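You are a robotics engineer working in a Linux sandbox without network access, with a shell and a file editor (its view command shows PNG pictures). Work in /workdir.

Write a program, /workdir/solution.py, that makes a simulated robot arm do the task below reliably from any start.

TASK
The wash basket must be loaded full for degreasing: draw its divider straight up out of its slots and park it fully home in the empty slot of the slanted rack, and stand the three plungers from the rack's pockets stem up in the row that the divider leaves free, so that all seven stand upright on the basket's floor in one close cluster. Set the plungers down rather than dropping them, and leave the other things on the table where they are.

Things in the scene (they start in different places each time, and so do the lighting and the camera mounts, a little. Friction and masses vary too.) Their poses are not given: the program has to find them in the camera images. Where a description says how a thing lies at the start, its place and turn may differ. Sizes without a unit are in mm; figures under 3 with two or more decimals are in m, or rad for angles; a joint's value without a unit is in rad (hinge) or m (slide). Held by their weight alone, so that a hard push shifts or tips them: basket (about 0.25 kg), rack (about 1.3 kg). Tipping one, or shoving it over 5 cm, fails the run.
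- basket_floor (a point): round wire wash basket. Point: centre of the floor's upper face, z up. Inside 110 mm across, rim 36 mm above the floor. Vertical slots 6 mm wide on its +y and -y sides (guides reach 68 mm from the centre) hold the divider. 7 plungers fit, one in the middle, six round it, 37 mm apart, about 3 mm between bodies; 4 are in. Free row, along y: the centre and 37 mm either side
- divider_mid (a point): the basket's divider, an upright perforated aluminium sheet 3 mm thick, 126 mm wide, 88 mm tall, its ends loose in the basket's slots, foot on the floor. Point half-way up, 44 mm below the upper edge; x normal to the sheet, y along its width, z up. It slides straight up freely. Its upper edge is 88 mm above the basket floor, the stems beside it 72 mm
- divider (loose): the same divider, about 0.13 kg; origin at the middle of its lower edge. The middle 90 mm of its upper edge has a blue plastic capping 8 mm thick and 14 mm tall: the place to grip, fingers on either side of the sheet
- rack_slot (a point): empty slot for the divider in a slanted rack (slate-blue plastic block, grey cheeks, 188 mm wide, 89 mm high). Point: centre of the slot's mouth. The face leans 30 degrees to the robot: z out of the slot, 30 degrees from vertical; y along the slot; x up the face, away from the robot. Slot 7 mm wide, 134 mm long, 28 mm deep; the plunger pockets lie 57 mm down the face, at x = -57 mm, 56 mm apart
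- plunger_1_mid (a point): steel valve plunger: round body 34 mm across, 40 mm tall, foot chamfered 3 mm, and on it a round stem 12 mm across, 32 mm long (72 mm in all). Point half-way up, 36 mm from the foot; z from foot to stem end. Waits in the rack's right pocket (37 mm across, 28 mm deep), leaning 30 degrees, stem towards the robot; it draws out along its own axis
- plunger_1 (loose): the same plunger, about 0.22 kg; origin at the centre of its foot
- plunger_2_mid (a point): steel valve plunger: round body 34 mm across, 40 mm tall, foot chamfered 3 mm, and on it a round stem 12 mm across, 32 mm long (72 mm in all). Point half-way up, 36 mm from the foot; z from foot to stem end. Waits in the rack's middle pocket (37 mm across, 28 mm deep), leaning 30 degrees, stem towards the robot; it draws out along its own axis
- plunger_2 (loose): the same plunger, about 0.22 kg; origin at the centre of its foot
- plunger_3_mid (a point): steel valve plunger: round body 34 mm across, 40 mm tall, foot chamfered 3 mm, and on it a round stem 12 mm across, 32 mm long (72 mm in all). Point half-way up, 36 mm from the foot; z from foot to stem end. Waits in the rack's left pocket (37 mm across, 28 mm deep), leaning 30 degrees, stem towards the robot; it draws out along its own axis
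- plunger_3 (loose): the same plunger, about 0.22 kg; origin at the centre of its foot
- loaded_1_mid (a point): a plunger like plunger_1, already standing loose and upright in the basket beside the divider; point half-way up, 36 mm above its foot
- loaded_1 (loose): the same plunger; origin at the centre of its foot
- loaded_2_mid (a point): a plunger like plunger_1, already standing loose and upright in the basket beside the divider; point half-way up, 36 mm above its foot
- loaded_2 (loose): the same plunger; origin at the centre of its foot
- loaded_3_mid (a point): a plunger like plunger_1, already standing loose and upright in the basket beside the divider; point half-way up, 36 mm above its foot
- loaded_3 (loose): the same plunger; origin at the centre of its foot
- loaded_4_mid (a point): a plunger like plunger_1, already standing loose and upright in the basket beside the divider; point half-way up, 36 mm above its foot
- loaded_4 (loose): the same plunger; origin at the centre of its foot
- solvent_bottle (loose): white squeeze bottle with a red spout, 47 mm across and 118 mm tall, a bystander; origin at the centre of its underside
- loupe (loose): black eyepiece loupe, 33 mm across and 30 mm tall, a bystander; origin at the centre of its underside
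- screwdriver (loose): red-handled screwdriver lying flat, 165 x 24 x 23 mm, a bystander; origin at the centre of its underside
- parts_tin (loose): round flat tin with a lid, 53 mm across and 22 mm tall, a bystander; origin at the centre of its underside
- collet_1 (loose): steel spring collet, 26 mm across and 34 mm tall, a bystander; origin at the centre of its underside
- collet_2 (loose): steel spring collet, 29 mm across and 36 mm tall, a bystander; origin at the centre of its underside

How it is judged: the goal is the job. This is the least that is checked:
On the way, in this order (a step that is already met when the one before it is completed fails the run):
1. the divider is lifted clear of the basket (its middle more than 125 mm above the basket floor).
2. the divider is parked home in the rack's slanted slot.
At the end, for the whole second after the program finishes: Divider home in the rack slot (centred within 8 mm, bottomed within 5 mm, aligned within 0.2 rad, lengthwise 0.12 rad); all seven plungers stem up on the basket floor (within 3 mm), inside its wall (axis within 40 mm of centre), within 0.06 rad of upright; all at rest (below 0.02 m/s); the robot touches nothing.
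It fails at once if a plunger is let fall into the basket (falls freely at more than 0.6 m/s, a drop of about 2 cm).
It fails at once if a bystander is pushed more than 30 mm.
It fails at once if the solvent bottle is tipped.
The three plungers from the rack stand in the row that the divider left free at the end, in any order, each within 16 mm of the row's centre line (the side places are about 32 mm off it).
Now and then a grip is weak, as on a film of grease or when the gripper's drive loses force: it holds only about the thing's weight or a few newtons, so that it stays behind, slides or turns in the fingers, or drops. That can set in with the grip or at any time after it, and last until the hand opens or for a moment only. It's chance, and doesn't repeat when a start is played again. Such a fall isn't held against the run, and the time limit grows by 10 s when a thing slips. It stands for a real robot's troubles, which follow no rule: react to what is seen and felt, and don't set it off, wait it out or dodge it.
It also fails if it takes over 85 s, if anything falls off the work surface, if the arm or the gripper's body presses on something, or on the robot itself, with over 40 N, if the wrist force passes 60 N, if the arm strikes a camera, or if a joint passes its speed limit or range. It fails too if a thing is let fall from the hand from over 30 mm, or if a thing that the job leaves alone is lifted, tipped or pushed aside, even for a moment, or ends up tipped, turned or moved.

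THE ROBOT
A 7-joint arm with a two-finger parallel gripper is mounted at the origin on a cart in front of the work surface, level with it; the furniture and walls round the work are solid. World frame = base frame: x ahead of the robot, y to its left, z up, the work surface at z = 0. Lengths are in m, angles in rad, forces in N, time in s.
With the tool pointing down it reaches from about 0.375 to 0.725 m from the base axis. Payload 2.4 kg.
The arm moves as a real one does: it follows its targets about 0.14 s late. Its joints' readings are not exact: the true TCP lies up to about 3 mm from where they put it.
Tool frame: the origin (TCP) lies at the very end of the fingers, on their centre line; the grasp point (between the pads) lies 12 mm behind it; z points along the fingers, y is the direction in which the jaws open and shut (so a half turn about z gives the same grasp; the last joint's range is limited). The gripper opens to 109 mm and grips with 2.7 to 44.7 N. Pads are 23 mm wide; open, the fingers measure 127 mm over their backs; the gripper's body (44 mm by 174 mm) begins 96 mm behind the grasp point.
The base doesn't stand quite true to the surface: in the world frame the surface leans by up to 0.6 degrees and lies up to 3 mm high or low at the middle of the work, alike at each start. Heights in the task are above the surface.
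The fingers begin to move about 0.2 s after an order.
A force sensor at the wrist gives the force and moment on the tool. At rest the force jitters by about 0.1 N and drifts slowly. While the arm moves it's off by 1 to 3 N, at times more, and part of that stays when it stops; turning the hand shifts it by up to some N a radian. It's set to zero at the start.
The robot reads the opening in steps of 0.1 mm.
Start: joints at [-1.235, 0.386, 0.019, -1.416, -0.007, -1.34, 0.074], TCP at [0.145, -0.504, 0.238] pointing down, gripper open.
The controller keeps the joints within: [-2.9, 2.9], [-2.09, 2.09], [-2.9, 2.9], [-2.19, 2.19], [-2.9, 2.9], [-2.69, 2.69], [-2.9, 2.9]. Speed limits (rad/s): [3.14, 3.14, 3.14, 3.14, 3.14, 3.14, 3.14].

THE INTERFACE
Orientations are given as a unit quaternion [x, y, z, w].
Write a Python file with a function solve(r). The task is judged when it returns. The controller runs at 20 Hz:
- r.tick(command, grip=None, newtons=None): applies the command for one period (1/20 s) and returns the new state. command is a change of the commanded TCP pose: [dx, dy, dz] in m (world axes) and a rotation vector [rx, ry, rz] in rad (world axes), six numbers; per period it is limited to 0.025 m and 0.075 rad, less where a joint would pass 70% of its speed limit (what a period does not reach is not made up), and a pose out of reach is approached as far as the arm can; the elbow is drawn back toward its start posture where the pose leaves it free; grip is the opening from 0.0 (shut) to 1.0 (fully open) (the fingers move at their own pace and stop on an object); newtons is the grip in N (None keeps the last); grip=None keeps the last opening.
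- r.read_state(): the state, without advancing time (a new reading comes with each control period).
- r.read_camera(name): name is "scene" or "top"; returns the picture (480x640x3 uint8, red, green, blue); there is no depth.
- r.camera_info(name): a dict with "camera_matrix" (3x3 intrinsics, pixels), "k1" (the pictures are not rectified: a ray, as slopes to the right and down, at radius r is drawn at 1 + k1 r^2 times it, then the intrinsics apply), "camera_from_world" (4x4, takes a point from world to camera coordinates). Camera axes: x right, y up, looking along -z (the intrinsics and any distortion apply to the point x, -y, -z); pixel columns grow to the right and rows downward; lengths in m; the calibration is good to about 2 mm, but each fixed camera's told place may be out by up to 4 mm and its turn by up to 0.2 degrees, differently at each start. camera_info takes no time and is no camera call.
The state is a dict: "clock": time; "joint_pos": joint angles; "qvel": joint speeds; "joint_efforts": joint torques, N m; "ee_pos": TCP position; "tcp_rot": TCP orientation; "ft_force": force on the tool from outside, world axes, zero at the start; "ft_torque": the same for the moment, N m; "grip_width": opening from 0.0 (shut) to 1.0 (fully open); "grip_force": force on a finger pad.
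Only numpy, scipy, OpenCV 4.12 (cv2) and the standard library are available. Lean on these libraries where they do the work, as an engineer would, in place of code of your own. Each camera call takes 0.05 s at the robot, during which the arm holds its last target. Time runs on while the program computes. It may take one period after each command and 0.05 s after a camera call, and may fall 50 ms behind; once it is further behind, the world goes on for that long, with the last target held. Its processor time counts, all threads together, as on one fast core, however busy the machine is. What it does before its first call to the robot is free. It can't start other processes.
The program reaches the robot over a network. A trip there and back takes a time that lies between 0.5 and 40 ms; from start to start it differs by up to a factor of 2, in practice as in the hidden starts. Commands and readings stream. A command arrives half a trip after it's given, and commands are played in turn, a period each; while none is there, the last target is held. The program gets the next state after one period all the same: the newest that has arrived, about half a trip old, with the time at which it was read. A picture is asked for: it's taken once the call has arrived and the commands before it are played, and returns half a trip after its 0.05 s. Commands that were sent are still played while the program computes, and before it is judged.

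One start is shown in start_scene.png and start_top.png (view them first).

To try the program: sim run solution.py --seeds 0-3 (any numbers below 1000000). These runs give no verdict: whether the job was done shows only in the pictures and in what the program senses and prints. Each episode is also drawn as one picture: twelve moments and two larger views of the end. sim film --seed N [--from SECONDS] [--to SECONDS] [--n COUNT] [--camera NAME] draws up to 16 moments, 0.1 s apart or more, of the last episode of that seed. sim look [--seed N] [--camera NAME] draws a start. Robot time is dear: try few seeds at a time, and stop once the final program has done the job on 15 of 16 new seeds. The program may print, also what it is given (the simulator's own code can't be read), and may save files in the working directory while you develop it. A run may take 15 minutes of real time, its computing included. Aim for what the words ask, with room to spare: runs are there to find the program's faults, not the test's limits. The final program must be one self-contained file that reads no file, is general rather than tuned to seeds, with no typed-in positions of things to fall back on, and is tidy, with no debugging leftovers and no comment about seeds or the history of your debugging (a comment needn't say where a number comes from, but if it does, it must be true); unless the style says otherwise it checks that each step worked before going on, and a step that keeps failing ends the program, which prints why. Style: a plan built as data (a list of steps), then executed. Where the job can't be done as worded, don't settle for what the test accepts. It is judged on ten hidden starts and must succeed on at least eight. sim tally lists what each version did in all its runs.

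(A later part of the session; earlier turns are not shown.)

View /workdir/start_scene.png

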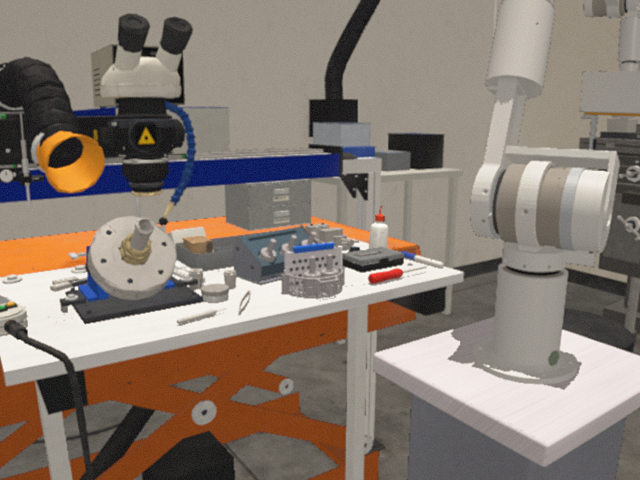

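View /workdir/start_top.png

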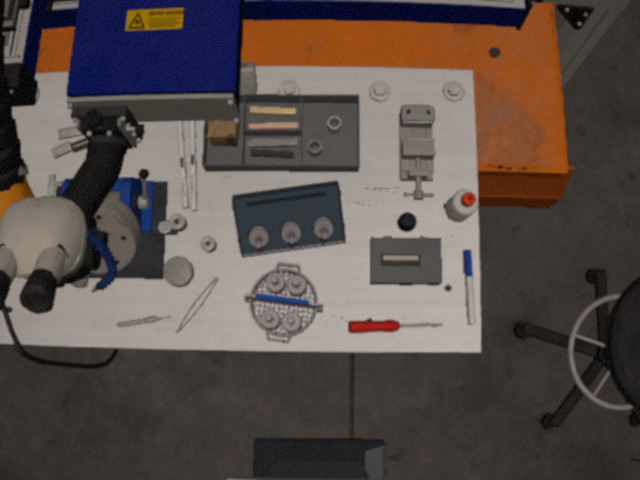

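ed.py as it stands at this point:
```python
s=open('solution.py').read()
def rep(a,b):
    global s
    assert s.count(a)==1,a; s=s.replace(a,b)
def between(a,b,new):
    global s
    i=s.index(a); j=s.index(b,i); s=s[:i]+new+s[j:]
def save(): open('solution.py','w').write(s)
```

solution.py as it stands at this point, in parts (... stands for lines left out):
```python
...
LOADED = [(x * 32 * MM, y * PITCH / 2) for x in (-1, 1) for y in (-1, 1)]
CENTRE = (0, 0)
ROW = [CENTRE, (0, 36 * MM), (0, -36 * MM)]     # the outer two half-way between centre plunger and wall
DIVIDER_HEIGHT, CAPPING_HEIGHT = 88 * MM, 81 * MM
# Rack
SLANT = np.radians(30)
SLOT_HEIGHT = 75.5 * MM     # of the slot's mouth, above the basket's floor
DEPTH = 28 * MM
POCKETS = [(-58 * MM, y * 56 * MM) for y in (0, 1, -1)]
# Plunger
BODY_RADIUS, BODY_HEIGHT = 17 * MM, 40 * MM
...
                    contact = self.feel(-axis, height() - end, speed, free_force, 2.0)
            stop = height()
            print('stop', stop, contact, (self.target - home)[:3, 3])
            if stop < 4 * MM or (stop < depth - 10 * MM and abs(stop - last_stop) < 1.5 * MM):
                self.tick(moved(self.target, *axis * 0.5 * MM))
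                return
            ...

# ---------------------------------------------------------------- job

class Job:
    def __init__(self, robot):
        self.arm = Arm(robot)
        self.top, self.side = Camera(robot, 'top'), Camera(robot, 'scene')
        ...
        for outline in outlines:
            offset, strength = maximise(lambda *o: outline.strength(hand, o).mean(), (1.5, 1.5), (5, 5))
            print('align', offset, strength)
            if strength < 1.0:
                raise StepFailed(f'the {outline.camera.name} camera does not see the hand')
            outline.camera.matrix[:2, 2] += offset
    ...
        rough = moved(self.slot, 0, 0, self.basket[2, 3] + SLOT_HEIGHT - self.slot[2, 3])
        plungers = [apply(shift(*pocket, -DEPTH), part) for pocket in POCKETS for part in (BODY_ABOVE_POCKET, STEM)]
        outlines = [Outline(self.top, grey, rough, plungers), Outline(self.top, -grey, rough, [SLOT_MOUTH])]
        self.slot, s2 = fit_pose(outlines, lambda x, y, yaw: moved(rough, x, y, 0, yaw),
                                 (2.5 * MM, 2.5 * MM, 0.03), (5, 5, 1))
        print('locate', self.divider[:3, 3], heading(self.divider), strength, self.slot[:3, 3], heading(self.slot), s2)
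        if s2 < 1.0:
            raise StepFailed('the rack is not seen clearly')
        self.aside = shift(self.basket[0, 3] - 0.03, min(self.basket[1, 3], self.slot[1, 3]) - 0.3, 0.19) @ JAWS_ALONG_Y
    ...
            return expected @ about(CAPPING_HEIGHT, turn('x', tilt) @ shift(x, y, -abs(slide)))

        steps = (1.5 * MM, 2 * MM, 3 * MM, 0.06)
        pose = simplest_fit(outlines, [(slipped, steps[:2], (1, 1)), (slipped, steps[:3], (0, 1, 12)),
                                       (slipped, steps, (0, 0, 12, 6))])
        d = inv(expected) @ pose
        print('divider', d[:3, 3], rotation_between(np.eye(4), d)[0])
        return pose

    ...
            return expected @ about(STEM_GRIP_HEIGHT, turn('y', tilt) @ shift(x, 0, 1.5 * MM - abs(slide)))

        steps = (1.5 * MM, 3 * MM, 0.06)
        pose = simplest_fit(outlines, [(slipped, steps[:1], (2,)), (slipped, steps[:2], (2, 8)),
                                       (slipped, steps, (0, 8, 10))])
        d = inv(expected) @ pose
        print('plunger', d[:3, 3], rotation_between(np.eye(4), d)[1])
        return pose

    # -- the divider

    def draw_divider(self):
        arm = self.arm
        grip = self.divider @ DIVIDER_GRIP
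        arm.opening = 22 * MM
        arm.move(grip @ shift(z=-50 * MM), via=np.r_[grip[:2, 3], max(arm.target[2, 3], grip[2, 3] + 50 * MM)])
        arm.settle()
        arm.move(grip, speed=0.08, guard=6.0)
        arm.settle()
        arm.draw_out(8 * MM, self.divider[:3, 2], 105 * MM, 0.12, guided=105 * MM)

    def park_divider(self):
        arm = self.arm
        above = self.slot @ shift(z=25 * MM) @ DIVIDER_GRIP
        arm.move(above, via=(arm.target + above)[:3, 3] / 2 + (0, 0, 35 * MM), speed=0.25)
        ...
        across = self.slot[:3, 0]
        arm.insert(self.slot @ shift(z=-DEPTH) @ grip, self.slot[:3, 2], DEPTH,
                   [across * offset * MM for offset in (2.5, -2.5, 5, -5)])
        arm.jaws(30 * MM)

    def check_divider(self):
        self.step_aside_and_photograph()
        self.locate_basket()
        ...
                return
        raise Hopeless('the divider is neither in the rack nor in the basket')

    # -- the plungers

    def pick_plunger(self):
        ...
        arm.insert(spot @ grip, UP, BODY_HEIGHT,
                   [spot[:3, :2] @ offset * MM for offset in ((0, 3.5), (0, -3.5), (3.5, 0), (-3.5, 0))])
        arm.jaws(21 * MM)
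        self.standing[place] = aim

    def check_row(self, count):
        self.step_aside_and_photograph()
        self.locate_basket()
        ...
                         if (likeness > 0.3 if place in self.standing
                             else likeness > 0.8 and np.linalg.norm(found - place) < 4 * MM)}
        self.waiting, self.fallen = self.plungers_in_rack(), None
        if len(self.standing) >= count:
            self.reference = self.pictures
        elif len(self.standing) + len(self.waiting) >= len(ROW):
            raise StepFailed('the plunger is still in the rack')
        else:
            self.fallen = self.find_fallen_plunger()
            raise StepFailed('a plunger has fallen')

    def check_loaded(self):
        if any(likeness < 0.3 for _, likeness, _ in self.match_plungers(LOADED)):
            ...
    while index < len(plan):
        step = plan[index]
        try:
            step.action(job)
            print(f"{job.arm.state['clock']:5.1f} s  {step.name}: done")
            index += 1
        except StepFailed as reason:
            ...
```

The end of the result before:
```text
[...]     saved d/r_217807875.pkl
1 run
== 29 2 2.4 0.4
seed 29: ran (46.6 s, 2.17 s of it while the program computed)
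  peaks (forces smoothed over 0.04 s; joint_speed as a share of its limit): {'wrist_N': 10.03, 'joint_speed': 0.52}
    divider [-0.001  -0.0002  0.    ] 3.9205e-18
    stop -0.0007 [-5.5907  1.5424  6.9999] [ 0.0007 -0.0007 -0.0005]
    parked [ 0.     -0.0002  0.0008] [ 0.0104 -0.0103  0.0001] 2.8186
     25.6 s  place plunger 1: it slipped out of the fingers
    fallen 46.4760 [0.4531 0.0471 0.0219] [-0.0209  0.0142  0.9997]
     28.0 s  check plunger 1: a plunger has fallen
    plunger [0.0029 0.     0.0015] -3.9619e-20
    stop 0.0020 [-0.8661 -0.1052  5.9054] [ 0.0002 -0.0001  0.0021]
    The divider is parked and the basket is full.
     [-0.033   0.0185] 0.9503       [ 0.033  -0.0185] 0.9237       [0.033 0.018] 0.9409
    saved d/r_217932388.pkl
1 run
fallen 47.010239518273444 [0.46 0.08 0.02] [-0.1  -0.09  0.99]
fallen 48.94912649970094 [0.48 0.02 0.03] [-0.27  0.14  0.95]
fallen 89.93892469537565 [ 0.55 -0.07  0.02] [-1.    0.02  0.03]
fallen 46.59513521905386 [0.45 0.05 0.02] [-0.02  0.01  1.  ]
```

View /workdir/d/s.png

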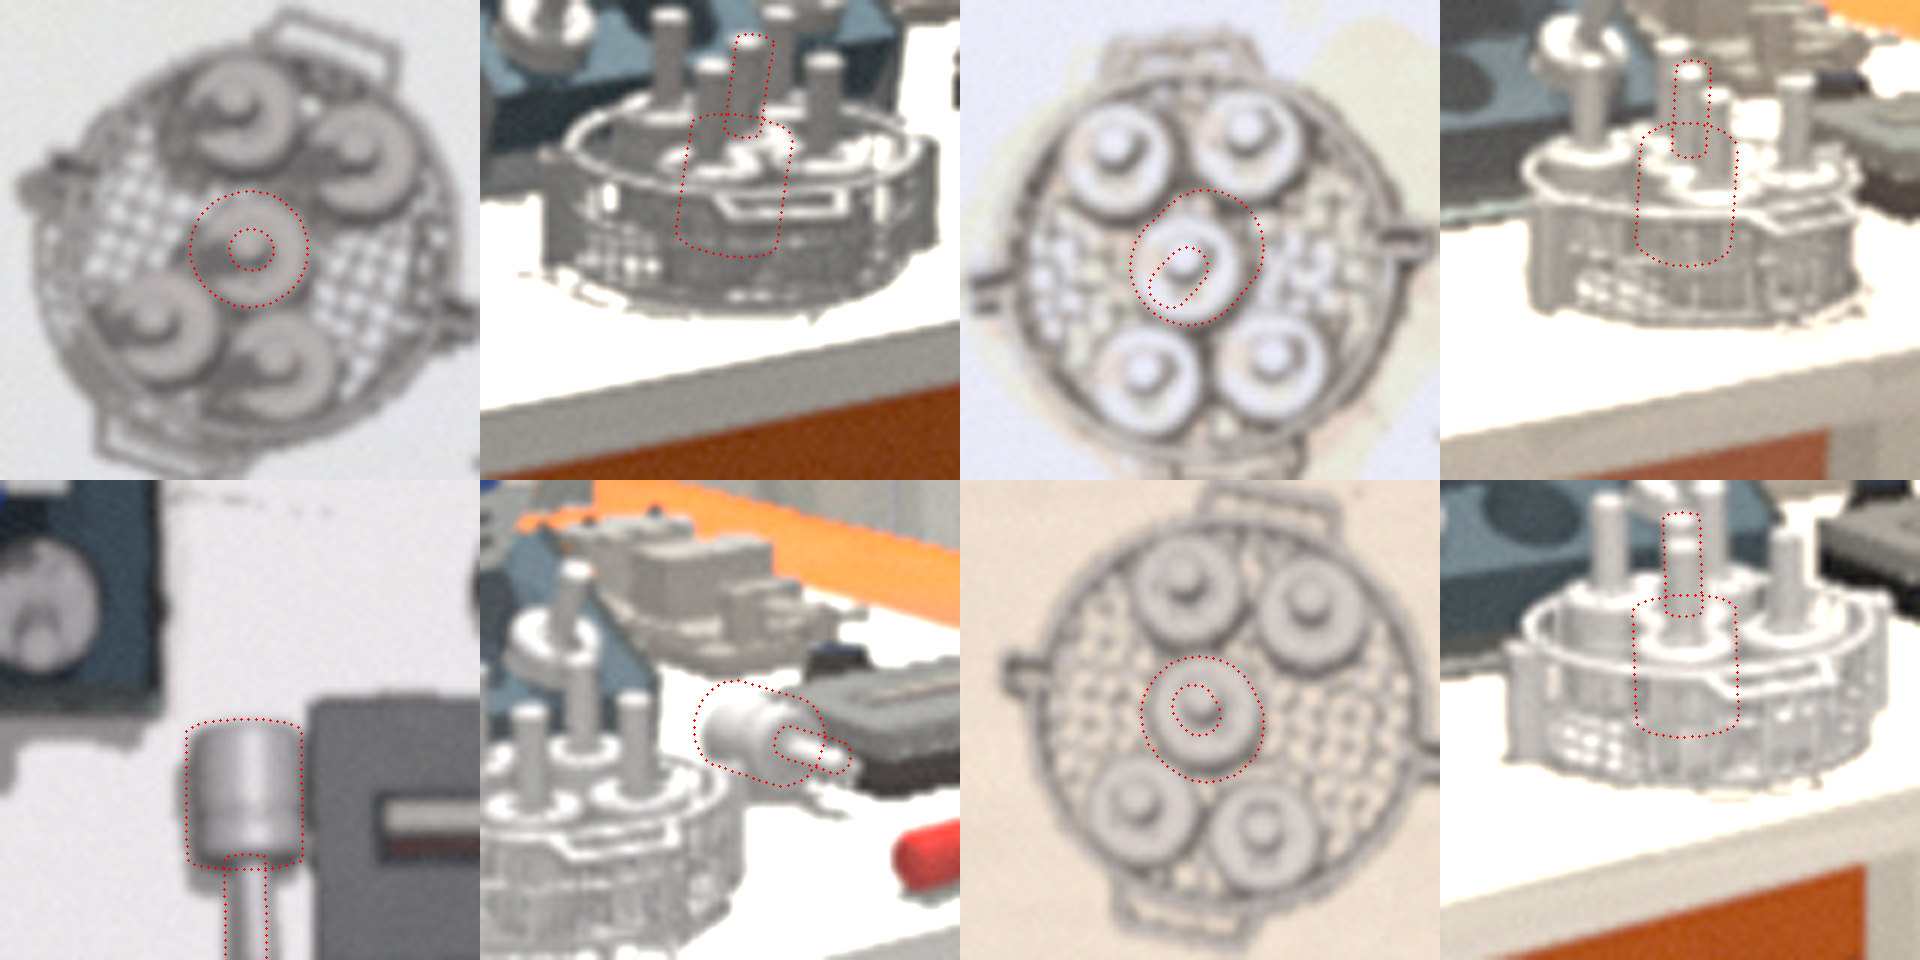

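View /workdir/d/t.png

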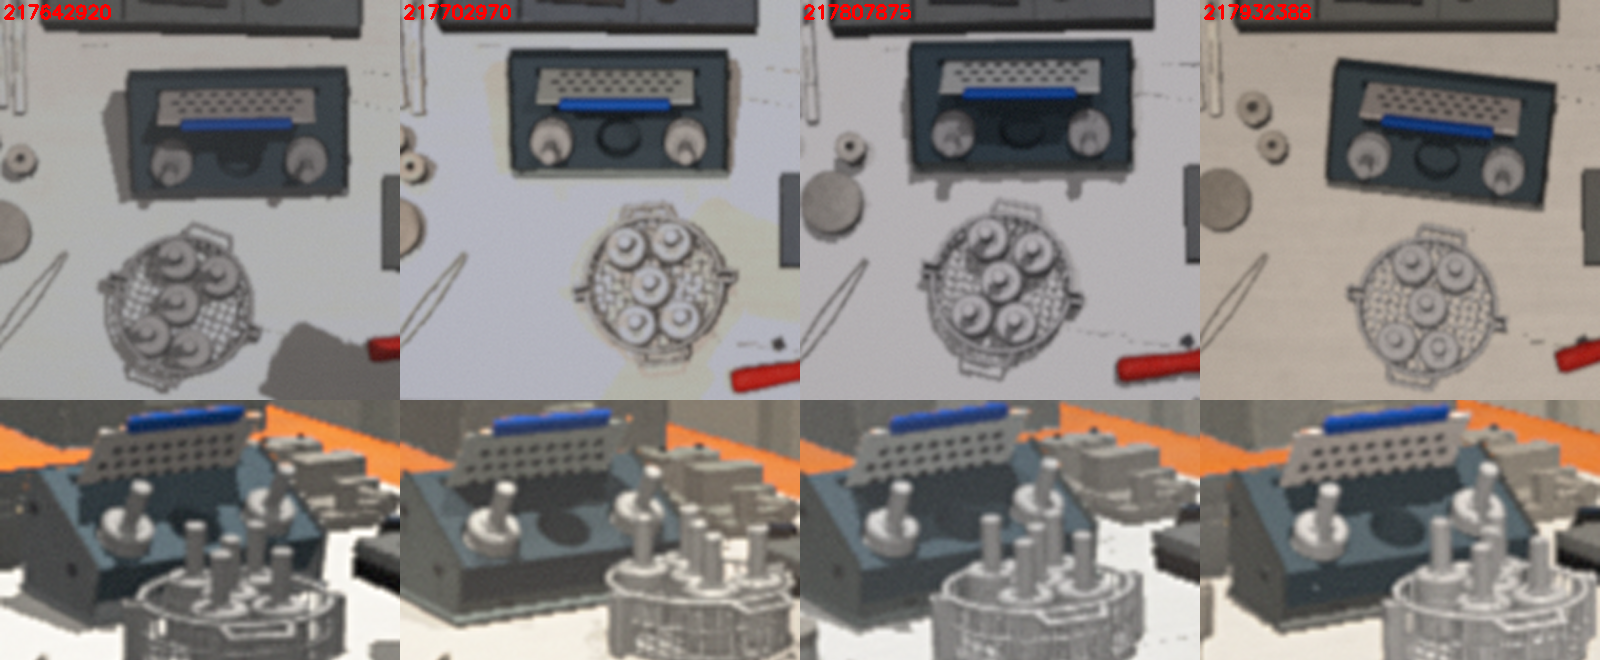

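```bash
cd /workdir; cp solution.py debug_version.py; python3 - <<'E'
from ed import *
import ed,re
ed.s=re.sub(r"^ +print\('(blob|  gain|resync|grasp|stop|align|locate|basket|row|pocket|fallen|divider|plunger|parked)'.*\n","",ed.s,flags=re.M)
ed.s=ed.s.replace("        d = inv(expected) @ pose\n","").replace("        pose = simplest_fit(","        return simplest_fit(")
ed.s=re.sub(r"(\(slipped, steps, \([\d, ]+\)\)\]\)\n)        return pose\n",r"\1",ed.s)
ed.s=ed.s.replace("self.slot, s2 =","self.slot, strength =").replace("if s2 < 1.0","if strength < 1.0")
between("    def draw_divider","    def park_divider",'''    def draw_divider(self):
        """Draw it out of the basket, or out of the rack's slot if it did not get home there."""
        arm, grip, axis = self.arm, self.divider @ DIVIDER_GRIP, self.divider[:3, 2]
        in_basket = axis[2] > 0.95
        arm.opening, lift = (22 * MM, 105 * MM) if in_basket else (36 * MM, 40 * MM)
        arm.move(grip @ shift(z=-50 * MM), via=np.r_[grip[:2, 3], max(arm.target[2, 3], grip[2, 3] + 50 * MM)])
        arm.settle()
        arm.move(grip, speed=0.08, guard=6.0)
        arm.settle()
        arm.draw_out(CAPPING_THICKNESS, axis, lift, 0.12, guided=lift)

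''')
rep("DIVIDER_HEIGHT, CAPPING_HEIGHT = 88 * MM, 81 * MM","DIVIDER_HEIGHT, CAPPING_HEIGHT, CAPPING_THICKNESS = 88 * MM, 81 * MM, 8 * MM")
between("    def check_divider","    # -- the plungers",'''    def see_divider_near(self, seat):
        """The divider's pose relative to `seat`, or None if it is not there."""
        outlines = [Outline(camera, blueness(picture), seat, [CAPPING]) for camera, picture in self.pictures.items()]
        pose, strength = fit_pose(
            outlines, lambda lean, y, z, tilt: seat @ shift(0, y, z) @ turn('y', lean) @ turn('x', tilt),
            (0.04, 3 * MM, 3 * MM, 0.04), (2, 1, 3, 0))
        return inv(seat) @ pose if strength > 1.5 else None

    def check_divider(self):
        self.step_aside_and_photograph()
        self.locate_basket()
        home = self.slot @ shift(z=-DEPTH)
        offset = self.see_divider_near(home @ shift(x=2 * MM) @ turn('y', -SLOT_PLAY))
        if offset is None:
            offset = self.see_divider_near(self.basket)
            if offset is None:
                raise Hopeless('the divider stands neither in the rack nor in the basket')
            self.divider = self.basket @ offset
            raise StepFailed('the divider is still in the basket')
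        if offset[2, 3] > 4.5 * MM:
            self.divider = home @ shift(0, *offset[1:3, 3])
            raise StepFailed('the divider is not home in the slot')
        self.reference, self.waiting = self.pictures, self.plungers_in_rack()
        return f'seen {offset[2, 3] / MM:.1f} mm above home, {offset[1, 3] / MM:.1f} mm along the slot'

''')
rep("DEPTH = 28 * MM\n","DEPTH = 28 * MM             # of the slot and of the pockets\nSLOT_PLAY = 0.15            # angle by which the parked divider leans in the slot\n")
rep('''        if len(self.standing) >= count:
            self.reference = self.pictures
        elif len(self.standing) + len(self.waiting) >= len(ROW):
            raise StepFailed('the plunger is still in the rack')
        else:
            self.fallen = self.find_fallen_plunger()
            raise StepFailed('a plunger has fallen')
''','''        if len(self.standing) >= count:
            self.reference = self.pictures
            return 'standing at ' + ', '.join(f'({x / MM:.1f}, {y / MM:.1f})' for x, y in self.standing.values()) + ' mm'
        if len(self.standing) + len(self.waiting) >= len(ROW):
            raise StepFailed('the plunger is still in the rack')
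        self.fallen = self.find_fallen_plunger()
        raise StepFailed('a plunger has fallen')
''')
rep('''            step.action(job)
            print(f"{job.arm.state['clock']:5.1f} s  {step.name}: done")''','''            outcome = step.action(job) or 'done'
            print(f"{job.arm.state['clock']:5.1f} s  {step.name}: {outcome}")''')
rep('''        arm.jaws(30 * MM)
''','''        arm.jaws(30 * MM)
        return describe_slip(DIVIDER_GRIP, grip)
''')
rep('''        self.standing[place] = aim
''','''        self.standing[place] = aim
        return describe_slip(plunger_grip(self.stem_angle), grip)
''')
rep('''class Job:
''','''def describe_slip(intended, seen):
    """A note on how far the grip that was seen differs from the intended one, if it does."""
    slide, angle = (seen - intended)[2, 3], np.linalg.norm(rotation_between(intended, seen))
    if slide > 4 * MM or angle > 0.05:
        return f'done, after it had slid {slide / MM:.0f} mm and turned {angle:.2f} rad in the fingers'
    return None


class Job:
''')
rep("            if stop < 4 * MM or (stop","            # Deep in the opening, two stops at one height are the bottom, met early by a thing that has slid.\n            if stop < 4 * MM or (stop")
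save()
E
cat solution.py; awk 'length>120{print FILENAME": "FNR}' solution.py
```

```text
"""Load the wash basket: park its divider in the rack, then stand three plungers in the free row.

The cameras are first aligned with the arm by looking at the hand. Things are then located by
fitting their outlines to the pictures, and every insertion is guarded by the wrist force.
Poses are 4x4 matrices in the world frame; lengths are in m.
"""
import itertools
from collections import Counter, namedtuple
from functools import partial

import cv2
import numpy as np
from scipy.optimize import minimize
from scipy.spatial.distance import cdist
from scipy.spatial.transform import Rotation

cv2.setNumThreads(1)

MM = 0.001
PERIOD = 0.05
ATTEMPTS = 3

# Basket and divider
FLOOR_HEIGHT = 3 * MM
BASKET_RADIUS = 55 * MM
PITCH = 37 * MM
LOADED = [(x * 32 * MM, y * PITCH / 2) for x in (-1, 1) for y in (-1, 1)]
CENTRE = (0, 0)
ROW = [CENTRE, (0, 36 * MM), (0, -36 * MM)]     # the outer two half-way between centre plunger and wall
DIVIDER_HEIGHT, CAPPING_HEIGHT, CAPPING_THICKNESS = 88 * MM, 81 * MM, 8 * MM
# Rack
SLANT = np.radians(30)
SLOT_HEIGHT = 75.5 * MM     # of the slot's mouth, above the basket's floor
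DEPTH = 28 * MM             # of the slot and of the pockets
SLOT_PLAY = 0.15            # angle by which the parked divider leans in the slot
POCKETS = [(-58 * MM, y * 56 * MM) for y in (0, 1, -1)]
# Plunger
BODY_RADIUS, BODY_HEIGHT = 17 * MM, 40 * MM
STEM_RADIUS, PLUNGER_HEIGHT = 6 * MM, 72 * MM
# Hand
REACH = (0.375, 0.725)
STROKE = 109 * MM
GRIP_FORCE, LIGHT_GRIP_FORCE = 42.0, 3.0
TURN_RATE = 1.3
STEM_GRIP_HEIGHT = 61 * MM
PICK_LEAN = np.radians(10)          # the elbow's range keeps the hand from leaning as far as the pockets
STEM_ANGLE = SLANT - PICK_LEAN
PLACE_HEADING = np.radians(-100)    # in which the scene camera looks along the jaws and sees any slip


class StepFailed(Exception):
    """A step's check showed that it did not work."""


class Hopeless(StepFailed):
    """A failure that trying again will not mend."""


# ---------------------------------------------------------------- geometry

def shift(x=0.0, y=0.0, z=0.0):
    pose = np.eye(4)
    pose[:3, 3] = x, y, z
    return pose


def turn(axis, angle):
    pose = np.eye(4)
    pose[:3, :3] = Rotation.from_euler(axis, angle).as_matrix()
    return pose


def apply(pose, points):
    return np.asarray(points) @ pose[:3, :3].T + pose[:3, 3]


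def about(height, motion):
    """`motion` carried out about the point at `height` on the z axis."""
    return shift(z=height) @ motion @ shift(z=-height)


def heading(pose):
    return np.arctan2(-pose[0, 1], pose[1, 1])


def rotation_between(start, end):
    return Rotation.from_matrix(end[:3, :3] @ start[:3, :3].T).as_rotvec()


def box(x, y, z):
    """Corners of a box, from its ranges in mm."""
    return np.array(list(itertools.product(x, y, z))) * MM


def cylinder(radius, *heights):
    angles = np.linspace(0, 2 * np.pi, 24, endpoint=False)
    return np.array([(radius * np.cos(a), radius * np.sin(a), z) for z in heights for a in angles])


inv = np.linalg.inv
UP = np.array([0.0, 0.0, 1.0])
JAWS_ALONG_Y = turn('x', np.pi)
JAWS_ALONG_X = turn('z', np.pi / 2) @ JAWS_ALONG_Y
DIVIDER_GRIP = shift(z=DIVIDER_HEIGHT - 38 * MM) @ JAWS_ALONG_X


CAPPING = np.vstack([box((-3.5, 3.5), (-44, 44), (79, 85)), box((-1, 1), (-44, 44), (76, 88))])
SHEET = box((-1.5, 1.5), (-63, 63), (0, 80))
SLOT_MOUTH = box((-3.5, 3.5), (-67, 67), (0,))
STEM = cylinder(STEM_RADIUS, BODY_HEIGHT, PLUNGER_HEIGHT)
BODY = cylinder(BODY_RADIUS, 2 * MM, BODY_HEIGHT)
BODY_ABOVE_POCKET = cylinder(BODY_RADIUS, DEPTH, BODY_HEIGHT)
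PLUNGER_FACES = [cylinder(16 * MM, BODY_HEIGHT), cylinder(STEM_RADIUS, PLUNGER_HEIGHT)]
HAND_BODY = box((-22, 22), (-87, 87), (-194, -108))


def plunger_grip(angle):
    """The hand's pose on a plunger's stem, its fingers at `angle` to the stem."""
    return shift(z=STEM_GRIP_HEIGHT) @ turn('y', angle) @ shift(z=-12 * MM) @ JAWS_ALONG_Y


def fingers(opening):
    half = opening / MM / 2
    return [box((-11.5, 11.5), (s * half, s * (half + 9)), (-108, 0)) for s in (-1, 1)]


# ---------------------------------------------------------------- vision

class Camera:
    def __init__(self, robot, name):
        self.robot, self.name = robot, name
        info = robot.camera_info(name)
        self.matrix = np.array(info['camera_matrix'], float)
        self.k1 = info['k1']
        self.from_world = np.diag([1.0, -1, -1, 1]) @ np.array(info['camera_from_world'])
        self.position = inv(self.from_world)[:3, 3]

    def picture(self, frames=2):
        return np.mean([self.robot.read_camera(self.name) for _ in range(frames)], 0, dtype=np.float32)

    def project(self, points):
        local = apply(self.from_world, points)
        slope = local[..., :2] / local[..., 2:]
        slope = slope * (1 + self.k1 * (slope ** 2).sum(-1, keepdims=True))
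        return slope * np.diag(self.matrix)[:2] + self.matrix[:2, 2]

    def on_plane(self, pixels, height):
        slopes = cv2.undistortPoints(np.asarray(pixels, float).reshape(-1, 1, 2), self.matrix,
                                     np.array([self.k1, 0, 0, 0])).reshape(-1, 2)
        rays = np.c_[slopes, np.ones(len(slopes))] @ self.from_world[:3, :3]
        return self.position + rays * ((height - self.position[2]) / rays[:, 2:])


def brightness(picture):
    return picture.mean(2)


def blueness(picture):
    return np.maximum(picture[..., 2] - picture[..., 0] - 10, 0)


def change(picture, background):
    """High where `picture` differs from `background`, with edges unbiased by the size of the difference."""
    difference = np.linalg.norm(cv2.GaussianBlur(picture - background, (0, 0), 0.5), axis=2)
    kernel = np.ones((5, 5), np.uint8)
    difference = cv2.morphologyEx(difference, cv2.MORPH_CLOSE, kernel)
    return 100 * np.clip(difference / np.maximum(cv2.dilate(difference, kernel[:3, :3]), 20) * 1.4 - 0.3, 0, 1)


def gradient(image):
    return np.dstack([cv2.Sobel(image, -1, *order, scale=1 / 8) for order in ((1, 0), (0, 1))])


def contour(camera, pose, parts, hidden_by=(), keep=None):
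    """Pairs of close points along the outline of a thing's convex `parts`, as seen with it at `pose`.

    `hidden_by` are convex bodies in front of it, in world coordinates; `keep` selects among the points.
    """
    shapes = [camera.project(points).astype(np.float32)
              for points in [apply(pose, part) for part in parts] + list(hidden_by)]
    hulls = [cv2.convexHull(shape) for shape in shapes]
    samples = []
    for i, (part, shape) in enumerate(zip(parts, shapes)):
        ring = cv2.convexHull(shape, returnPoints=False).ravel()
        ring = np.r_[ring, ring[0]]
        way = np.r_[0, np.cumsum(np.linalg.norm(np.diff(shape[ring], axis=0), axis=1))]
        steps = np.arange(0.6, way[-1] - 0.1, 1.2)[:, None] + (0, 0.02)
        pairs = np.dstack([np.interp(steps, way, values) for values in part[ring].T])
        for pair, pixel in zip(pairs, camera.project(apply(pose, pairs[:, 0]))):
            covered = any(cv2.pointPolygonTest(hull, tuple(pixel), True) > -0.5
                          for j, hull in enumerate(hulls) if j != i)
            if not covered and (keep is None or keep(pair[0])):
                samples.append(pair)
    return np.reshape(samples, (-1, 2, 3))


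def read_along(camera, image, pairs, offsets):
    """Values of `image` at pairs of close world points, and the pairs' directions in the picture.

    Rows belong to the pairs, columns to the pixel `offsets` by which they are all shifted.
    """
    pixels = camera.project(pairs)
    along = pixels[:, 1:] - pixels[:, :1]
    along = (along / np.linalg.norm(along, axis=2, keepdims=True)).astype(np.float32)
    return cv2.remap(image, (pixels[:, :1] + offsets).astype(np.float32), None, cv2.INTER_LINEAR), along


class Outline:
    """A thing's `contour` in one image, and how well it follows the image's edges at nearby poses.

    A one-channel image must be higher inside the thing than around it; in a colour one any edge counts.
    """

    def __init__(self, camera, image, pose, parts, hidden_by=(), keep=None):
        self.camera, self.gradient = camera, gradient(image)
        self.samples = contour(camera, pose, parts, hidden_by, keep)

    def strength(self, pose, offset=(0, 0)):
        values, along = read_along(self.camera, self.gradient, apply(pose, self.samples), [offset])
        gx, gy = np.split(values, 2, axis=2)
        inward = (gy * along[..., :1] - gx * along[..., 1:])[:, 0]
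        return np.arcsinh((inward[:, 0] if inward.shape[1] == 1 else np.sqrt((inward ** 2).mean(1))) / 4)


class Newcomer:
    """Evidence, in one camera, of a plunger that is in `picture` but was not in the one `before`."""

    def __init__(self, camera, picture, before):
        self.camera = camera
        difference = np.linalg.norm(cv2.GaussianBlur(picture - before, (0, 0), 0.7), axis=2)
        self.changed = np.clip((difference - 3) / 5, 0, 1)
        shading = 100 * cv2.GaussianBlur(np.log(brightness(picture) + 10), (0, 0), 0.5)
        self.layers = np.dstack([gradient(shading), self.changed, cv2.dilate(self.changed, np.ones((3, 3)))])

    def scorer(self, pose, stem_only=False):
        """A score for poses near `pose`: new, clean edges around a new surface that is even along its axis."""
        camera, stem = self.camera, [apply(pose, STEM)]
        eye = apply(inv(pose), camera.position)
        edges = [contour(camera, pose, [STEM], keep=lambda point: point[2] > BODY_HEIGHT + 3 * MM)]
        if not stem_only:
            edges += [contour(camera, pose, [BODY], stem),
                      contour(camera, pose, PLUNGER_FACES[:1], stem, keep=lambda point: point[:2] @ eye[:2] > 0)]
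        edges = np.concatenate(edges)
        mantle = np.array([(radius * np.sqrt(1 - u * u), radius * u, z * MM)
                           for radius, count, heights in ((BODY_RADIUS, 9, range(6, 36, 3)),
                                                          (STEM_RADIUS, 3, range(46, 69, 3)))
                           for u in np.linspace(-0.75, 0.75, count) for z in heights])
        mantle = apply(turn('z', np.arctan2(eye[1], eye[0])), mantle)[:, None] + [(0, 0, 0), (0, 0, 0.1 * MM)]
        mantle_weight = 0.0 if stem_only else 0.6 * np.hypot(*eye[:2]) / np.linalg.norm(eye)

        def read(pairs, offsets):
            values, along = read_along(camera, self.layers, pairs, offsets)
            gx, gy, changed, near_change = np.moveaxis(values, 2, 0)
            tx, ty = np.moveaxis(along, 2, 0)
            return np.abs(gy * tx - gx * ty), np.abs(gx * tx + gy * ty), changed, near_change

        def score(trial, offsets=((0, 0),)):
            across, along, _, near_change = read(apply(trial, edges), offsets)
            total = (near_change * np.tanh((across - 1.5 * along) / 3).clip(-0.3, 1) - 0.15).sum(0)
            _, along, changed, _ = read(apply(trial, mantle), offsets)
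            return total + mantle_weight * (changed - 0.5 - 1.2 * np.tanh(along / 4)).sum(0)

        return score


def maximise(score, steps, reach):
    """Best parameters near zero: a grid of +-`reach` `steps` on each, then a simplex search."""
    steps = np.array(steps, float)

    def cost(u):
        return -score(*(steps * u))

    start = np.array(min(itertools.product(*(range(-n, n + 1) for n in reach)), key=cost), float)
    simplex = start + np.vstack([np.zeros(len(steps)), 0.5 * np.eye(len(steps))])
    best = minimize(cost, start, method='Nelder-Mead',
                    options={'initial_simplex': simplex, 'xatol': 0.03, 'fatol': 1e-3})
    return steps * best.x, -best.fun


def fit_pose(outlines, pose_of, steps, reach):
    """The pose out of the family `pose_of` at which the outlines fit best, and their mean strength."""
    def score(*parameters):
        pose = pose_of(*parameters)
        return np.concatenate([outline.strength(pose) for outline in outlines]).mean()

    parameters, strength = maximise(score, steps, reach)
    return pose_of(*parameters), strength


def simplest_fit(outlines, families):
    """Fit ever freer families of poses; a freer one is believed only if it fits clearly better."""
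    pose, strength = fit_pose(outlines, *families[0])
    for family in families[1:]:
        other, other_strength = fit_pose(outlines, *family)
        if other_strength > strength + 0.3:
            pose, strength = other, other_strength
    return pose


def find_blob(camera, masks, height, length, width, name):
    """Level frame, y along the long side, of the patch in any of `masks` that best has the given size."""
    found = []
    for mask in masks:
        mask = cv2.morphologyEx(mask.astype(np.uint8), cv2.MORPH_OPEN, np.ones((3, 3)))
        for contour in cv2.findContours(mask, cv2.RETR_EXTERNAL, cv2.CHAIN_APPROX_NONE)[0]:
            if len(contour) < 60:
                continue
            points = (camera.on_plane(contour, height)[:, :2] / MM).astype(np.float32)
            centre, size, angle = cv2.minAreaRect(points)
            misfit = np.hypot(max(size) * MM - length, min(size) * MM - width) / length
            misfit += 0.2 * (1 - cv2.contourArea(points) / max(size[0] * size[1], 1))
            yaw = np.radians(angle + 90 * (size[0] > size[1]))
            if REACH[0] < np.hypot(*centre) * MM < REACH[1]:
                found.append((misfit, shift(*np.multiply(centre, MM), height)
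                              @ turn('z', (yaw + np.pi / 2) % np.pi - np.pi / 2)))
    misfit, pose = min(found, key=lambda f: f[0], default=(np.inf, None))
    if misfit > 0.25:
        raise StepFailed(f'the {name} is not in the picture')
    return pose


def moved(pose, x, y, z=0.0, yaw=0.0):
    """`pose` shifted along the world's axes and turned about the vertical through its origin."""
    result = turn('z', yaw) @ pose
    result[:3, 3] = pose[:3, 3] + (x, y, z)
    return result


# ---------------------------------------------------------------- arm

class Arm:
    def __init__(self, robot):
        self.robot = robot
        self.state = robot.read_state()
        self.target = self.pose
        self.opening, self.grip_force = STROKE, GRIP_FORCE
        self.held_width = 0.0

    @property
    def pose(self):
        pose = shift(*self.state['ee_pos'])
        pose[:3, :3] = Rotation.from_quat(self.state['tcp_rot']).as_matrix()
        return pose

    @property
    def width(self):
        return self.state['grip_width'] * STROKE

    @property
    def firm(self):
        return self.state['grip_force'] > 0.9 * GRIP_FORCE

    def tick(self, target=None):
        target = self.target if target is None else target
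        command = np.r_[target[:3, 3] - self.target[:3, 3], rotation_between(self.target, target)]
        self.state = self.robot.tick(command, self.opening / STROKE, self.grip_force)
        self.target = target
        if self.width < 0.5 * self.held_width:
            self.held_width = 0.0
            raise StepFailed('it slipped out of the fingers')

    def move(self, goal, via=None, speed=0.35, guard=12.0, watch_grip=0.0):
< truncated lines 363-642 >
...y(self.basket, np.dstack([grid, np.full(grid.shape[:2], BODY_HEIGHT)])))
        plan_view = cv2.remap(brightness(self.pictures[self.top]), pixels.astype(np.float32), None, cv2.INTER_CUBIC)

        def window(image, spot, size):
            row, column = np.round(np.array(spot) / scale).astype(int) + len(image) // 2
            return image[row - size:row + size + 1, column - size:column + size + 1]

        template = np.mean([window(plan_view, spot, radius) for spot in LOADED], 0)
        disc = cv2.getStructuringElement(cv2.MORPH_ELLIPSE, template.shape)
        likeness = cv2.matchTemplate(plan_view, template, cv2.TM_CCOEFF_NORMED, mask=disc)
        for spot in spots:
            _, best, _, where = cv2.minMaxLoc(window(likeness, spot, reach))
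            yield spot, best, np.array(spot) + (np.array(where[::-1]) - reach) * scale

    def plungers_in_rack(self):
        """The poses of the plungers that wait in their pockets."""
        grey, poses = brightness(self.pictures[self.top]), []
        for pocket in POCKETS:
            seat = self.slot @ shift(*pocket, -DEPTH)
            outline = Outline(self.top, grey, seat, [BODY_ABOVE_POCKET, STEM])
            pose, strength = fit_pose([outline], lambda x, y: seat @ shift(x, y), (1.5 * MM, 1.5 * MM), (2, 2))
            if strength > 0.9 and np.linalg.norm((pose - seat)[:3, 3]) < 6 * MM:
                poses.append(pose)
        return poses

    def find_fallen_plunger(self):
        """Search what has changed in and around the basket for a plunger at any tilt."""
        top, side = (Newcomer(camera, self.pictures[camera], self.reference[camera]) for camera in (self.top, self.side))
        mask = (cv2.blur(top.changed, (9, 9)) > 0.6).astype(np.uint8)
        face = self.top.project(apply(self.slot, box((-82, 20), (-94, 94), (0, 12))))
        cv2.fillConvexPoly(mask, cv2.convexHull(face.astype(np.int32)), 0)
        pixels = np.argwhere(mask)[::2, ::-1].astype(float)
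        if len(pixels):
            spots = apply(inv(self.basket), self.top.on_plane(pixels, 25 * MM))[:, :2]
            taken = LOADED + list(self.standing.values())
            pixels = pixels[(np.linalg.norm(spots, axis=1) < 0.2) & (cdist(spots, taken).min(1) > 22 * MM)]
        if not len(pixels):
            raise Hopeless('the fallen plunger is not to be seen')

        middle, guesses = BODY_HEIGHT / 2, []
        for tilt in np.radians(np.arange(0, 91, 15)):
            height = self.basket[2, 3] + middle * np.cos(tilt) + (BODY_RADIUS - 1 * MM) * np.sin(tilt)
            centre = self.top.on_plane(np.median(pixels, 0), height)[0]
            for bearing in np.linspace(0, 2 * np.pi, 1 + int(30 * np.sin(tilt)), endpoint=False):
                pose = shift(*centre) @ turn('z', bearing) @ turn('y', tilt) @ shift(z=-middle)
                scores = top.scorer(pose)(pose, pixels - self.top.project(centre))
                guesses.append((scores.max(), moved(pose, *self.top.on_plane(pixels[scores.argmax()], height)[0] - centre)))

        fits = []
        for _, guess in sorted(guesses, key=lambda g: -g[0])[:8]:
            sight = self.top.position - guess[:3, 3]
            scorers = top.scorer(guess), side.scorer(guess, stem_only=True)

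            def pose_of(x, y, lift, roll, pitch):
                return (moved(guess, *sight / sight[2] * abs(lift) + (x, y, 0))
                        @ about(middle, turn('x', roll) @ turn('y', pitch)))

            parameters, score = maximise(lambda *p: sum(s(pose_of(*p))[0] for s in scorers) - 0.6 * abs(p[2]) / MM,
                                         (2 * MM, 2 * MM, 8 * MM, 0.12, 0.12), (0, 0, 3, 1, 1))
            fits.append((score, pose_of(*parameters)))
        score, pose = max(fits, key=lambda f: f[0])
        if score < 15:
            raise Hopeless('the fallen plunger is not to be seen')
        return pose

    def see_held_divider(self):
        hand = self.arm.pose
        expected = hand @ inv(DIVIDER_GRIP)
        side, top = self.side.picture(), self.top.picture()
        in_front = [apply(hand, finger) for finger in fingers(self.arm.width)]
        outlines = [Outline(self.side, blueness(side), expected, [CAPPING], in_front),
                    Outline(self.side, side, expected, [SHEET], keep=lambda point: point[2] < 70 * MM),
                    Outline(self.top, brightness(top), expected, [SHEET], [apply(hand, HAND_BODY)],
                            keep=lambda point: point[2] < 60 * MM)]

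        def slipped(x, y, slide=0.0, tilt=0.0):
            return expected @ about(CAPPING_HEIGHT, turn('x', tilt) @ shift(x, y, -abs(slide)))

        steps = (1.5 * MM, 2 * MM, 3 * MM, 0.06)
        return simplest_fit(outlines, [(slipped, steps[:2], (1, 1)), (slipped, steps[:3], (0, 1, 12)),
                                       (slipped, steps, (0, 0, 12, 6))])

    def see_held_plunger(self):
        hand = self.arm.pose
        expected = hand @ inv(plunger_grip(self.stem_angle))
        image = change(self.side.picture(3), self.pictures[self.side])
        outlines = [Outline(self.side, image, expected, [BODY], keep=lambda point: point[2] < 37 * MM)]

        def slipped(x, slide=0.0, tilt=0.0):
            return expected @ about(STEM_GRIP_HEIGHT, turn('y', tilt) @ shift(x, 0, 1.5 * MM - abs(slide)))

        steps = (1.5 * MM, 3 * MM, 0.06)
        return simplest_fit(outlines, [(slipped, steps[:1], (2,)), (slipped, steps[:2], (2, 8)),
                                       (slipped, steps, (0, 8, 10))])

    # -- the divider

    def draw_divider(self):
        """Draw it out of the basket, or out of the rack's slot if it did not get home there."""
        arm, grip, axis = self.arm, self.divider @ DIVIDER_GRIP, self.divider[:3, 2]
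        in_basket = axis[2] > 0.95
        arm.opening, lift = (22 * MM, 105 * MM) if in_basket else (36 * MM, 40 * MM)
        arm.move(grip @ shift(z=-50 * MM), via=np.r_[grip[:2, 3], max(arm.target[2, 3], grip[2, 3] + 50 * MM)])
        arm.settle()
        arm.move(grip, speed=0.08, guard=6.0)
        arm.settle()
        arm.draw_out(CAPPING_THICKNESS, axis, lift, 0.12, guided=lift)

    def park_divider(self):
        arm = self.arm
        above = self.slot @ shift(z=25 * MM) @ DIVIDER_GRIP
        arm.move(above, via=(arm.target + above)[:3, 3] / 2 + (0, 0, 35 * MM), speed=0.25)
        arm.settle()
        grip = inv(self.see_held_divider()) @ arm.pose
        across = self.slot[:3, 0]
        arm.insert(self.slot @ shift(z=-DEPTH) @ grip, self.slot[:3, 2], DEPTH,
                   [across * offset * MM for offset in (2.5, -2.5, 5, -5)])
        arm.jaws(30 * MM)
        return describe_slip(DIVIDER_GRIP, grip)

    def see_divider_near(self, seat):
        """The divider's pose relative to `seat`, or None if it is not there."""
        outlines = [Outline(camera, blueness(picture), seat, [CAPPING]) for camera, picture in self.pictures.items()]
        pose, strength = fit_pose(
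            outlines, lambda lean, y, z, tilt: seat @ shift(0, y, z) @ turn('y', lean) @ turn('x', tilt),
            (0.04, 3 * MM, 3 * MM, 0.04), (2, 1, 3, 0))
        return inv(seat) @ pose if strength > 1.5 else None

    def check_divider(self):
        self.step_aside_and_photograph()
        self.locate_basket()
        home = self.slot @ shift(z=-DEPTH)
        offset = self.see_divider_near(home @ shift(x=2 * MM) @ turn('y', -SLOT_PLAY))
        if offset is None:
            offset = self.see_divider_near(self.basket)
            if offset is None:
                raise Hopeless('the divider stands neither in the rack nor in the basket')
            self.divider = self.basket @ offset
            raise StepFailed('the divider is still in the basket')
        if offset[2, 3] > 4.5 * MM:
            self.divider = home @ shift(0, *offset[1:3, 3])
            raise StepFailed('the divider is not home in the slot')
        self.reference, self.waiting = self.pictures, self.plungers_in_rack()
        return f'seen {offset[2, 3] / MM:.1f} mm above home, {offset[1, 3] / MM:.1f} mm along the slot'

    # -- the plungers

    def pick_plunger(self):
        if self.fallen is not None:
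            self.pick_fallen_plunger()
            return
        if not self.waiting:
            raise Hopeless('no plunger is seen in the rack')
        arm, plunger = self.arm, self.waiting[0]
        self.stem_angle = STEM_ANGLE
        grip = plunger @ plunger_grip(STEM_ANGLE)
        arm.opening = 28 * MM
        arm.move(grip @ shift(z=-40 * MM), via=grip[:3, 3] + (0, 0, 0.13))
        arm.settle()
        arm.move(grip, speed=0.08, guard=6.0)
        arm.settle()
        arm.draw_out(2 * STEM_RADIUS, plunger[:3, 2], 36 * MM, 0.08, guided=26 * MM)

    def finger_room(self, hand):
        """How far the open fingertips stay from the basket's wall and the plungers in it, up to 3 mm."""
        corners = np.vstack(fingers(self.arm.opening))
        tips = apply(inv(self.basket) @ hand, corners[corners[:, 2] == 0])[:, :2]
        radii = np.linalg.norm(tips, axis=1)
        return min(3 * MM, max(BASKET_RADIUS - radii.max(), radii.min() - BASKET_RADIUS),
                   cdist(tips, LOADED + list(self.standing.values())).min() - BODY_RADIUS)

    def pick_fallen_plunger(self):
        """Take it by the stem from above. A lying one is raised in a light grip, so that it swings upright."""
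        arm, axis = self.arm, self.fallen[:3, 2]
        yaw = (np.arctan2(axis[1], axis[0]) + np.pi / 2) % np.pi - np.pi / 2
        tilt = np.arctan2(axis[:2] @ (np.cos(yaw), np.sin(yaw)), axis[2])
        lean = np.clip(tilt + STEM_ANGLE, -PICK_LEAN, PICK_LEAN) if abs(tilt) < np.radians(70) else 0.0
        self.stem_angle = lean - tilt
        plunger = shift(*self.fallen[:3, 3]) @ turn('z', yaw) @ turn('y', tilt)
        arm.opening = 19 * MM if self.fallen[2, 2] < 0.5 else 26 * MM
        grip = max((plunger @ shift(z=offset * MM) @ plunger_grip(self.stem_angle)
                    for offset in ((0,) if lean else (0, 2, -2, 4, -4, 6, -6, 8))), key=self.finger_room)
        arm.move(grip @ shift(z=grip[2, 3] - 0.14), via=np.r_[grip[:2, 3], 0.2])
        arm.settle()
        way = max(25 * MM, 55 * MM - grip[2, 3])
        arm.move(grip @ shift(z=-way), speed=0.1, guard=6.0)
        arm.settle()
        if arm.feel(grip[:3, 2], way, 0.03, arm.force(), 3.0) is not None:
            arm.move(arm.target @ shift(z=-1.5 * MM))
        if abs(self.stem_angle) > np.radians(40):
            arm.swing_up(2 * STEM_RADIUS, (UP - axis) * 50 * MM)
            self.stem_angle = np.copysign(STEM_ANGLE, self.stem_angle)
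            arm.move(moved(arm.target, 0, 0, 0.15 - arm.target[2, 3]), speed=0.12, guard=9.0)
        else:
            arm.draw_out(2 * STEM_RADIUS, UP, 0.15 - arm.target[2, 3], 0.1, guided=0.0)

    def place_plunger(self):
        arm = self.arm
        place = next(spot for spot in ROW if spot not in self.standing)
        aim = np.add(place, (0, self.standing.get(CENTRE, CENTRE)[1] / 2))
        yaw = PLACE_HEADING + np.pi * (self.stem_angle < 0)
        spot = shift(*apply(self.basket, (*aim, 0))) @ turn('z', yaw)
        above, grip = shift(z=108 * MM) @ spot, plunger_grip(self.stem_angle)
        if abs(heading(arm.target @ inv(grip)) - yaw) > np.pi / 4:
            arm.move(above @ turn('z', -0.75 * yaw) @ grip, via=np.r_[arm.target[:2, 3], above[2, 3] + 65 * MM])
        arm.move(above @ grip)
        arm.settle()
        foot = self.see_held_plunger()
        grip = inv(foot) @ arm.pose
        if np.linalg.norm((foot - above)[:2, 3]) > 5 * MM:
            arm.move(shift(z=90 * MM) @ spot @ grip)
        arm.insert(spot @ grip, UP, BODY_HEIGHT,
                   [spot[:3, :2] @ offset * MM for offset in ((0, 3.5), (0, -3.5), (3.5, 0), (-3.5, 0))])
        arm.jaws(21 * MM)
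        self.standing[place] = aim
        return describe_slip(plunger_grip(self.stem_angle), grip)

    def check_row(self, count):
        self.step_aside_and_photograph()
        self.locate_basket()
        # A plunger that was felt to reach the floor needs less proof than one that fell into its place.
        self.standing = {place: found for place, likeness, found in self.match_plungers(ROW)
                         if (likeness > 0.3 if place in self.standing
                             else likeness > 0.8 and np.linalg.norm(found - place) < 4 * MM)}
        self.waiting, self.fallen = self.plungers_in_rack(), None
        if len(self.standing) >= count:
            self.reference = self.pictures
            return 'standing at ' + ', '.join(f'({x / MM:.1f}, {y / MM:.1f})' for x, y in self.standing.values()) + ' mm'
        if len(self.standing) + len(self.waiting) >= len(ROW):
            raise StepFailed('the plunger is still in the rack')
        self.fallen = self.find_fallen_plunger()
        raise StepFailed('a plunger has fallen')

    def check_loaded(self):
        if any(likeness < 0.3 for _, likeness, _ in self.match_plungers(LOADED)):
            raise Hopeless('one of the four plungers that were already loaded is not seen standing')


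# ---------------------------------------------------------------- plan

Step = namedtuple('Step', 'name action fallback')


def build_plan():
    """The steps in order. After a failure that leaves the hand empty, the plan goes on at `fallback`."""
    plan = [Step('survey', Job.survey, 'survey'),
            Step('align cameras', Job.align_cameras, 'align cameras'),
            Step('locate', Job.locate, 'locate'),
            Step('draw divider', Job.draw_divider, 'check divider'),
            Step('park divider', Job.park_divider, 'check divider'),
            Step('check divider', Job.check_divider, 'draw divider')]
    for n in (1, 2, 3):
        plan += [Step(f'pick plunger {n}', Job.pick_plunger, f'check plunger {n}'),
                 Step(f'place plunger {n}', Job.place_plunger, f'check plunger {n}'),
                 Step(f'check plunger {n}', partial(Job.check_row, count=n), f'pick plunger {n}')]
    return plan + [Step('check loaded plungers', Job.check_loaded, 'check loaded plungers')]


def solve(r):
    job, plan, failures = Job(r), build_plan(), Counter()
    names = [step.name for step in plan]
    index = 0
    while index < len(plan):
        step = plan[index]
        try:
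            outcome = step.action(job) or 'done'
            print(f"{job.arm.state['clock']:5.1f} s  {step.name}: {outcome}")
            index += 1
        except StepFailed as reason:
            print(f"{job.arm.state['clock']:5.1f} s  {step.name}: {reason}")
            failures[step.name] += 1
            if isinstance(reason, Hopeless) or failures[step.name] == ATTEMPTS:
                print(f'Stopped at "{step.name}": {reason}.')
                return
            if not job.arm.held_width:
                index = names.index(step.fallback)
    print('The divider is parked and the basket is full.')
solution.py: 669
solution.py: 688
solution.py: 869
```

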